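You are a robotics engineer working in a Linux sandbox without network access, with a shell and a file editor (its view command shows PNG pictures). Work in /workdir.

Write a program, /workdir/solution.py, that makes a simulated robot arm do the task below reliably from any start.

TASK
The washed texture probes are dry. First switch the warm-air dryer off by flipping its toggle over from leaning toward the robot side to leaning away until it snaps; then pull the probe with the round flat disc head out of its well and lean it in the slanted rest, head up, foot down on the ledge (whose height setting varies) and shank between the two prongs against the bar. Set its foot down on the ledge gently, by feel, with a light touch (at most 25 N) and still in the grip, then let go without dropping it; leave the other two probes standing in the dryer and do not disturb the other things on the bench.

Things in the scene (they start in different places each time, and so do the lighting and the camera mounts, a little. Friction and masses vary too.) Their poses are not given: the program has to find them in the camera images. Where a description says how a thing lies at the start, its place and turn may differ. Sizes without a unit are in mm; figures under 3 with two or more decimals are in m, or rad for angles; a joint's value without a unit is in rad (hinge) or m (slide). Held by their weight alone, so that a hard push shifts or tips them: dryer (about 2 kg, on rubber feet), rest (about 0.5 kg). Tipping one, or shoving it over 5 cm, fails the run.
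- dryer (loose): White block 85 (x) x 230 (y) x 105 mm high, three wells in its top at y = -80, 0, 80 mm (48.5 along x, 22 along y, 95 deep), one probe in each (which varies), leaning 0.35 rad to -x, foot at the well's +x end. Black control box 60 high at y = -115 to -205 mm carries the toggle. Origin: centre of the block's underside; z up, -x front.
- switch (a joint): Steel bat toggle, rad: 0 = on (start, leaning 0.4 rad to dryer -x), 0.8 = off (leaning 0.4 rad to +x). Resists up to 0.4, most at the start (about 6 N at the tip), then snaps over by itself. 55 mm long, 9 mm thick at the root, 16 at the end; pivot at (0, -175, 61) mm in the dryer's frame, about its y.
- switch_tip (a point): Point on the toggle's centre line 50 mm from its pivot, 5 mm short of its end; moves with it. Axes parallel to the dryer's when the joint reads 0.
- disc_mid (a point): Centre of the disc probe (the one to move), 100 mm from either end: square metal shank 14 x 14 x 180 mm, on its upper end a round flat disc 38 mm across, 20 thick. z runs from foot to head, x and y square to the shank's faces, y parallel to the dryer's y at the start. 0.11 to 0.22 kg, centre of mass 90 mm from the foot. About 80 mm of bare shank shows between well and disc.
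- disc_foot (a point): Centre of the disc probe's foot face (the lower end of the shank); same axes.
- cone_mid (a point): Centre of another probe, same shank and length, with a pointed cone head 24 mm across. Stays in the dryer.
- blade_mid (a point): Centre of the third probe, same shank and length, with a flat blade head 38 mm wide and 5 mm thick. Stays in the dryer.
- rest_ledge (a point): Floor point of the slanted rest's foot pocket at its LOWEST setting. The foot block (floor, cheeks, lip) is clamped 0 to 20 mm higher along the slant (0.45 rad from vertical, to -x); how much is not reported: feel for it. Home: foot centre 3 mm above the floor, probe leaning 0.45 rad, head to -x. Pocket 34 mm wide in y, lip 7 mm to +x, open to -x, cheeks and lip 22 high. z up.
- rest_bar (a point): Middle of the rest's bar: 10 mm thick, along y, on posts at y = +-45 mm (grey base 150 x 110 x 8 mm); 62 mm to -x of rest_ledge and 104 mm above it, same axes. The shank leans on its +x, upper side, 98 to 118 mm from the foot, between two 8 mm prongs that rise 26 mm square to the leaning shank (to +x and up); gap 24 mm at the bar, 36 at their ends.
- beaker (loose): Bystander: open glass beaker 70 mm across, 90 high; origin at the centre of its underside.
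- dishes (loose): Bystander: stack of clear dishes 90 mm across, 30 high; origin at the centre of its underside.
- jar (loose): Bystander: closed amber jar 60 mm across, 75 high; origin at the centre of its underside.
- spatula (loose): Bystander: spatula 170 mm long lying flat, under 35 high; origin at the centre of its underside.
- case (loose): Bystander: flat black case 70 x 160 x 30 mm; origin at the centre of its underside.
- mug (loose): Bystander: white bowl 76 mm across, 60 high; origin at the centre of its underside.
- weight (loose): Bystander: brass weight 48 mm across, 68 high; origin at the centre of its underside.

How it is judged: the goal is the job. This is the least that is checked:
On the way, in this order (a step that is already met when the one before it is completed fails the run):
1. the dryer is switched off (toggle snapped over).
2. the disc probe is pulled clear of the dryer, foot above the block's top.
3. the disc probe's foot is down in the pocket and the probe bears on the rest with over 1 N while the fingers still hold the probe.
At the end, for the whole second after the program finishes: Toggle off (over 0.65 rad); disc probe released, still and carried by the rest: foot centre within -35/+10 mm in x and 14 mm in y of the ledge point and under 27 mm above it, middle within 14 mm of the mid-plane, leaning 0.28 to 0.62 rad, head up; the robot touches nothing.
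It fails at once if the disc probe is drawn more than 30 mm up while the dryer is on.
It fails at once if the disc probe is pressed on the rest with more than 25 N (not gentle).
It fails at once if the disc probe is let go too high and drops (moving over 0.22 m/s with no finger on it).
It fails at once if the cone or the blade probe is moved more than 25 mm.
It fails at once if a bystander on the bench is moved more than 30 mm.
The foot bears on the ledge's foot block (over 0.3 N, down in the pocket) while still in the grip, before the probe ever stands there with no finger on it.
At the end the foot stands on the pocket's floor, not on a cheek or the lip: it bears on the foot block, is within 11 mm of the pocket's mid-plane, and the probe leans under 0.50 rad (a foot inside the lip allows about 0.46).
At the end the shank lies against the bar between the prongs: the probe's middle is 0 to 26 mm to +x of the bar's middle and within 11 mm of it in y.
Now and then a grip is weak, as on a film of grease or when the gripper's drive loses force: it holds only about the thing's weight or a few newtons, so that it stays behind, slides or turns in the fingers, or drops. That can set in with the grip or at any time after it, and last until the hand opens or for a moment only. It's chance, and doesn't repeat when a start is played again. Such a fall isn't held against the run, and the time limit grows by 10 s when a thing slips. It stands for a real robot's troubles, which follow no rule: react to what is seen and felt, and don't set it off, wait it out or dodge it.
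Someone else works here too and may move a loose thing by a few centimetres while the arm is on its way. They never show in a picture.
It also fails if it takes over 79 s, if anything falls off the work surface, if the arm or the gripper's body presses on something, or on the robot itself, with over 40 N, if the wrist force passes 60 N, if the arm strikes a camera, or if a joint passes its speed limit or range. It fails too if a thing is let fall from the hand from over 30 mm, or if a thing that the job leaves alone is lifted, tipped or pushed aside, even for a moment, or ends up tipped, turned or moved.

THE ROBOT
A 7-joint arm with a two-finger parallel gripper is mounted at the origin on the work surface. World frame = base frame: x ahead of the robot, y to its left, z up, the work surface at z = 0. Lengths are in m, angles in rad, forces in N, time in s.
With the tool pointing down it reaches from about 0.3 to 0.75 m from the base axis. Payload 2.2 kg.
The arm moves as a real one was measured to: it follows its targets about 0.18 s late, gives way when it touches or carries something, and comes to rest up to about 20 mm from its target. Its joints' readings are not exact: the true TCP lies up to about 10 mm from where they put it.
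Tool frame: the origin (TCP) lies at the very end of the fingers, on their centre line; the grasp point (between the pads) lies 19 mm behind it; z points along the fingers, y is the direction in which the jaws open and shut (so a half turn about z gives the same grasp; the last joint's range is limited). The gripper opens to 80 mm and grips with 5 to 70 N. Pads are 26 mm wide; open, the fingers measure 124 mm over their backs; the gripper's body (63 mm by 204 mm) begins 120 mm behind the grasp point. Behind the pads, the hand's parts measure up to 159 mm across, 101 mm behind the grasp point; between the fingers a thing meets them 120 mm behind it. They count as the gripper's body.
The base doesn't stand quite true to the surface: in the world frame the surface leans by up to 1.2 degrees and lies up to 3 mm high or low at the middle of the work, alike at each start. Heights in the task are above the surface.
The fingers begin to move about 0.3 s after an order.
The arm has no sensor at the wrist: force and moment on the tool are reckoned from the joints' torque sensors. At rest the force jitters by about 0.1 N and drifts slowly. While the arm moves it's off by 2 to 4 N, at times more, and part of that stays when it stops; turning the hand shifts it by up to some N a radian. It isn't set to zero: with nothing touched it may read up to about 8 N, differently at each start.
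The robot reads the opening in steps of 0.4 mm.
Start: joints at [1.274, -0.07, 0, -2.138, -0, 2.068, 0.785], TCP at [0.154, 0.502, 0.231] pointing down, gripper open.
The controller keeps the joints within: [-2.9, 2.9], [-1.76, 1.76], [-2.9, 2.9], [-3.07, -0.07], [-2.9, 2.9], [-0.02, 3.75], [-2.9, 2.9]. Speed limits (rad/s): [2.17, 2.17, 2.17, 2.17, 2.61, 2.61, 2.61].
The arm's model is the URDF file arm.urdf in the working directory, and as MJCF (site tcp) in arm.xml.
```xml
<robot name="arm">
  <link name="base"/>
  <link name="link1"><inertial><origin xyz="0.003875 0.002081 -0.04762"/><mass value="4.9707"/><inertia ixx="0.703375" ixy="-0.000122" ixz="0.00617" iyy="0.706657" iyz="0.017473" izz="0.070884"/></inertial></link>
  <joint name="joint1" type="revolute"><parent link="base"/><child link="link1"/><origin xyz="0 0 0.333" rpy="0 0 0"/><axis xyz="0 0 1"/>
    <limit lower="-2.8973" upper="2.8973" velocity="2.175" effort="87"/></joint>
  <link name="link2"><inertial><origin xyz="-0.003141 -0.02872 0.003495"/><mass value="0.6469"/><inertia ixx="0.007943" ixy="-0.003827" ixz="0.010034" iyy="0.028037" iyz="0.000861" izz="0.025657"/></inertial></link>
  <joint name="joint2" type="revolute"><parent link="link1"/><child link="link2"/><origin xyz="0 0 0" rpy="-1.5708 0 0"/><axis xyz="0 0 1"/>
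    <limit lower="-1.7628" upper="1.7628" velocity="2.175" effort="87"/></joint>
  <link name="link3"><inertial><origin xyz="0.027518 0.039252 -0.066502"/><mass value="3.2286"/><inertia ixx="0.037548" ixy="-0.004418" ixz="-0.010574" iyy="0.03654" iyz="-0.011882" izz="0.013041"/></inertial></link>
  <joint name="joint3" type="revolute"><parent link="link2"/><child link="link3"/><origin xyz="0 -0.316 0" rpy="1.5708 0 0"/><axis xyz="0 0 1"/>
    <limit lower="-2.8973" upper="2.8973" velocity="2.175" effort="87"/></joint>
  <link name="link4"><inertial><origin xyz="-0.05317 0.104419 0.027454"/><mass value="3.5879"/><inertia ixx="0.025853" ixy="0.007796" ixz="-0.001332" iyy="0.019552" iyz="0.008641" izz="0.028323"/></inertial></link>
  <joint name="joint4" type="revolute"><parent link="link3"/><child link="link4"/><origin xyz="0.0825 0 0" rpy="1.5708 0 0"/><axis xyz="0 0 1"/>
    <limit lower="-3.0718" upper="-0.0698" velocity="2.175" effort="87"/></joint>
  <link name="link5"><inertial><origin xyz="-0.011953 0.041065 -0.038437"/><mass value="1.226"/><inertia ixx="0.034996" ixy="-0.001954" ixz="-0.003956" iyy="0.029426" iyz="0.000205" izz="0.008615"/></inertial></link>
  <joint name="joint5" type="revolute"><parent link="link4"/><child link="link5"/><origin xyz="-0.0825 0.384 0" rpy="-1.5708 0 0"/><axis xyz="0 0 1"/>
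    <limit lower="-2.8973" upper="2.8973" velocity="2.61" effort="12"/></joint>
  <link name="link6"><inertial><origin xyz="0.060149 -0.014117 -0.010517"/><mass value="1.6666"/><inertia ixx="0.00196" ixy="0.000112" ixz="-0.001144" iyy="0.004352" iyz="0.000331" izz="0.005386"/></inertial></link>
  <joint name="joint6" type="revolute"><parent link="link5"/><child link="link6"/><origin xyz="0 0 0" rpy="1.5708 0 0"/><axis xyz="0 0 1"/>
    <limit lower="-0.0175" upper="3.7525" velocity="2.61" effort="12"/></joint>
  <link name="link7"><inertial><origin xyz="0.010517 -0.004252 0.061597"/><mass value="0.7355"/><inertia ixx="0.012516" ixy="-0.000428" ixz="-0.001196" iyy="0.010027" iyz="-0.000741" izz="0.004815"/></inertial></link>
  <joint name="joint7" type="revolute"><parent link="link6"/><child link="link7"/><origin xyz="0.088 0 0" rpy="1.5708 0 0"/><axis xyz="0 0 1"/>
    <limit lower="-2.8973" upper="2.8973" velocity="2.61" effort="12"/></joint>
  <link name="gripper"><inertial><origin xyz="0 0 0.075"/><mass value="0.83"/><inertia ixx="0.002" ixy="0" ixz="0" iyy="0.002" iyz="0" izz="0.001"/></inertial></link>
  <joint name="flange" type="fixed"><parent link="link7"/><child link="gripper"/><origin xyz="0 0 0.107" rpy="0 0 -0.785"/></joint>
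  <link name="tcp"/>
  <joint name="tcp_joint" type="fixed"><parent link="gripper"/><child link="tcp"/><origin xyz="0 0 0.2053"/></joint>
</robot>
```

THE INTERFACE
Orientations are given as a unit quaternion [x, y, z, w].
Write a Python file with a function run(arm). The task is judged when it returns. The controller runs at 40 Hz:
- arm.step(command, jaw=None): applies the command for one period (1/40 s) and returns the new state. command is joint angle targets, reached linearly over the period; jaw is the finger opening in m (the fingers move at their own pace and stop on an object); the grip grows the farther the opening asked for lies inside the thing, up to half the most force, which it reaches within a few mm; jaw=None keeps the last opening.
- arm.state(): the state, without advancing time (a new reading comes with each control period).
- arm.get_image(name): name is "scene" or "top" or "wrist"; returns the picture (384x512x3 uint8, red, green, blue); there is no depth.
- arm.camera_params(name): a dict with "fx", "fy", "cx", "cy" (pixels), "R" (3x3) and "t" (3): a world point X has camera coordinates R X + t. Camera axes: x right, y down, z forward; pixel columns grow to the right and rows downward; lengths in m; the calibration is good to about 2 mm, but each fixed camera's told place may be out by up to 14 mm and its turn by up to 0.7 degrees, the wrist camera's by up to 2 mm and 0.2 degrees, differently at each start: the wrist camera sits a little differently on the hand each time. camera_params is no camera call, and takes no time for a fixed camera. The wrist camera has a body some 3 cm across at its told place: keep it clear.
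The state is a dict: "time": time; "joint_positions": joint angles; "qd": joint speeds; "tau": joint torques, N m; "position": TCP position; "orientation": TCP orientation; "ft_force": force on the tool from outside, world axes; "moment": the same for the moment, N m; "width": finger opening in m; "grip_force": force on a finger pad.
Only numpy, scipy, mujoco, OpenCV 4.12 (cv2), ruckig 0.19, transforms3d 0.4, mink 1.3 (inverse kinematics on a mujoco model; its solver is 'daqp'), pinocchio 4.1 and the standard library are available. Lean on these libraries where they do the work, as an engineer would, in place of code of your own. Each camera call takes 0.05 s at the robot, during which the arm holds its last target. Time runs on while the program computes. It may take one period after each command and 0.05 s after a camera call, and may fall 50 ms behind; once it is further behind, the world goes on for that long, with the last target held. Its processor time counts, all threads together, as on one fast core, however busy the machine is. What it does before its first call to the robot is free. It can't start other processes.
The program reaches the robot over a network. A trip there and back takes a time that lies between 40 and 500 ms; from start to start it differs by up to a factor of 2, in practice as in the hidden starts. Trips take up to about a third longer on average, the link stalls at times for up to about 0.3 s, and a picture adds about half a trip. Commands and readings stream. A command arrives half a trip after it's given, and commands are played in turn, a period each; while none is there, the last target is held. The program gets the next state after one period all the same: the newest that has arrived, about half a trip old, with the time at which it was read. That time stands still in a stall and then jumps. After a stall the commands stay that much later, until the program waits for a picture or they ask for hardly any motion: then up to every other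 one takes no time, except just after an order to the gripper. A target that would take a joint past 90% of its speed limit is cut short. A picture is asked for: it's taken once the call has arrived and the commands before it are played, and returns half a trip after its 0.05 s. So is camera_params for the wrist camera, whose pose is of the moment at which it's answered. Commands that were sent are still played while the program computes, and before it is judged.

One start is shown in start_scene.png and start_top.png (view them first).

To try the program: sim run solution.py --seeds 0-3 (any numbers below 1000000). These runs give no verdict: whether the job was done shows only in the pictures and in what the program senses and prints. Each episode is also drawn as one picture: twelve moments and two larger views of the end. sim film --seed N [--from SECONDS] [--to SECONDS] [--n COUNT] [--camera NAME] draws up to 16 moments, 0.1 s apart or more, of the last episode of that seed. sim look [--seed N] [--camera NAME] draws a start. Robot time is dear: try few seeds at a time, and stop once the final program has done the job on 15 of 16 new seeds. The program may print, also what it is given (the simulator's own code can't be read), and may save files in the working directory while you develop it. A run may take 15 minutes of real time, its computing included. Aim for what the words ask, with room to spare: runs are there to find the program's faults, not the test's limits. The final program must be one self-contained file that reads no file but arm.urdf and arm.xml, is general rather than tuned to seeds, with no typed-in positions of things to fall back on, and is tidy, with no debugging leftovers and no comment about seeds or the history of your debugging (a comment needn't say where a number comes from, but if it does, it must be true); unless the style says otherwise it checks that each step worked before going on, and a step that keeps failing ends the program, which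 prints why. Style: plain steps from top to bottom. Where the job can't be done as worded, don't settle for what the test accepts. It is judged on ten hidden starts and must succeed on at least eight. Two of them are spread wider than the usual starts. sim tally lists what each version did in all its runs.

```bash
cd /workdir; ls -la; cat arm.xml; sim --help; nproc
```

View /workdir/start_scene.png

View /workdir/start_top.png

```text
total 500
drwxr-xr-x  3 agent agent   4096 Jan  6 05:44 .
drwxr-xr-x 23 root  root    4096 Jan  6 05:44 ..
-rw-r--r--  1 agent agent   3568 Jan  1  1970 arm.urdf
-rw-r--r--  1 agent agent   2540 Jan  1  1970 arm.xml
drwxr-xr-x  2 agent agent   4096 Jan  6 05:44 pics
-rw-r--r--  1 agent agent 234156 Jan  1  1970 start_scene.png
-rw-r--r--  1 agent agent 252692 Jan  1  1970 start_top.png
<mujoco model="arm">
  <compiler angle="radian" eulerseq="XYZ"/>
  <worldbody>
    <body name="link1" pos="0 0 0.333" euler="0 0 0">
      <joint name="joint1" axis="0 0 1" range="-2.8973 2.8973" armature="0.0347"/>
      <inertial pos="0.003875 0.002081 -0.04762" mass="4.9707" fullinertia="0.703375 0.706657 0.070884 -0.000122 0.00617 0.017473"/>
      <body name="link2" pos="0 0 0" euler="-1.5708 0 0">
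        <joint name="joint2" axis="0 0 1" range="-1.7628 1.7628" armature="0.0878"/>
        <inertial pos="-0.003141 -0.02872 0.003495" mass="0.6469" fullinertia="0.007943 0.028037 0.025657 -0.003827 0.010034 0.000861"/>
        <body name="link3" pos="0 -0.316 0" euler="1.5708 0 0">
          <joint name="joint3" axis="0 0 1" range="-2.8973 2.8973" armature="0.0958"/>
          <inertial pos="0.027518 0.039252 -0.066502" mass="3.2286" fullinertia="0.037548 0.03654 0.013041 -0.004418 -0.010574 -0.011882"/>
          <body name="link4" pos="0.0825 0 0" euler="1.5708 0 0">
            <joint name="joint4" axis="0 0 1" range="-3.0718 -0.0698" armature="0.032"/>
            <inertial pos="-0.05317 0.104419 0.027454" mass="3.5879" fullinertia="0.025853 0.019552 0.028323 0.007796 -0.001332 0.008641"/>
            <body name="link5" pos="-0.0825 0.384 0" euler="-1.5708 0 0">
              <joint name="joint5" axis="0 0 1" range="-2.8973 2.8973" armature="0.0621"/>
              <inertial pos="-0.011953 0.041065 -0.038437" mass="1.226" fullinertia="0.034996 0.029426 0.008615 -0.001954 -0.003956 0.000205"/>
              <body name="link6" pos="0 0 0" euler="1.5708 0 0">
                <joint name="joint6" axis="0 0 1" range="-0.0175 3.7525" armature="0.0664"/>
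                <inertial pos="0.060149 -0.014117 -0.010517" mass="1.6666" fullinertia="0.00196 0.004352 0.005386 0.000112 -0.001144 0.000331"/>
                <body name="link7" pos="0.088 0 0" euler="1.5708 0 0">
                  <joint name="joint7" axis="0 0 1" range="-2.8973 2.8973" armature="0.021"/>
                  <inertial pos="0.010517 -0.004252 0.061597" mass="0.7355" fullinertia="0.012516 0.010027 0.004815 -0.000428 -0.001196 -0.000741"/>
                  <body name="gripper" pos="0 0 0.107" euler="0 0 -0.785">
                    <inertial pos="0 0 0.075" mass="0.83" diaginertia="0.002 0.002 0.001"/>
                    <site name="tcp" pos="0 0 0.2053"/>
                  </body>
                </body>
              </body>
            </body>
          </body>
        </body>
      </body>
    </body>
  </worldbody>
</mujoco>usage: sim [-h] {run,look,film,tally} ...

positional arguments:
  {run,look,film,tally}

options:
  -h, --help            show this help message and exit
4
```

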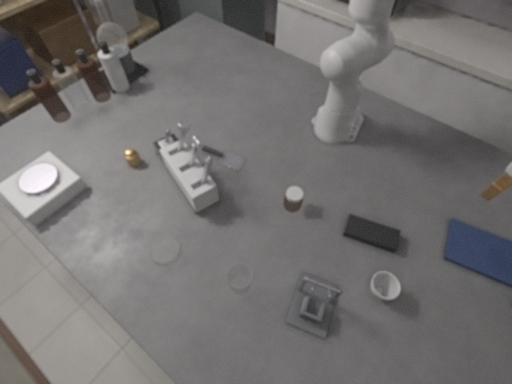

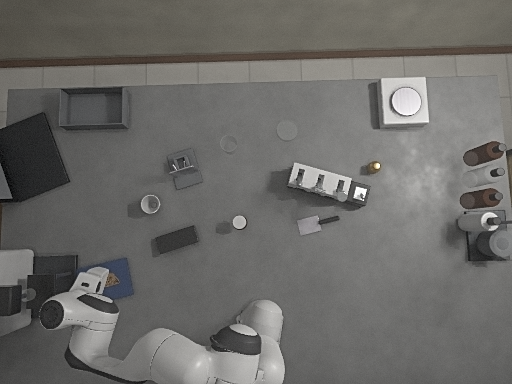

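```bash
cd /workdir; sim run --help; sim look --help; sim film --help; sim tally --help; sim tally; ls pics; python3 -c "import cv2,mujoco,mink;print(mujoco.__version__)"; pip list 2>/dev/null
```

```text
usage: sim run [-h] [--seeds SEEDS] [--film] program

positional arguments:
  program

options:
  -h, --help     show this help message and exit
  --seeds SEEDS
  --film
usage: sim look [-h] [--seed SEED] [--camera CAMERA]

options:
  -h, --help       show this help message and exit
  --seed SEED
  --camera CAMERA
usage: sim film [-h] [--seed SEED] [--from START] [--to STOP] [--n N]
                [--camera CAMERA]

options:
  -h, --help       show this help message and exit
  --seed SEED
  --from START
  --to STOP
  --n N
  --camera CAMERA
usage: sim tally [-h] [program]

positional arguments:
  program

options:
  -h, --help  show this help message and exit
no runs yet
3.10.0
```

```bash
cd /workdir; for s in 0 1 2 3 4 5; do for c in top scene; do sim look --seed $s --camera $c; done; done; sim look --seed 0 --camera wrist; ls pics
```

```text
picture: /workdir/pics/look_1.png
picture: /workdir/pics/look_2.png
picture: /workdir/pics/look_3.png
picture: /workdir/pics/look_4.png
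picture: /workdir/pics/look_5.png
picture: /workdir/pics/look_6.png
picture: /workdir/pics/look_7.png
picture: /workdir/pics/look_8.png
picture: /workdir/pics/look_9.png
picture: /workdir/pics/look_10.png
picture: /workdir/pics/look_11.png
picture: /workdir/pics/look_12.png
picture: /workdir/pics/look_13.png
look_1.png
look_10.png
look_11.png
look_12.png
look_13.png
look_2.png
look_3.png
look_4.png
look_5.png
look_6.png
look_7.png
look_8.png
look_9.png
```

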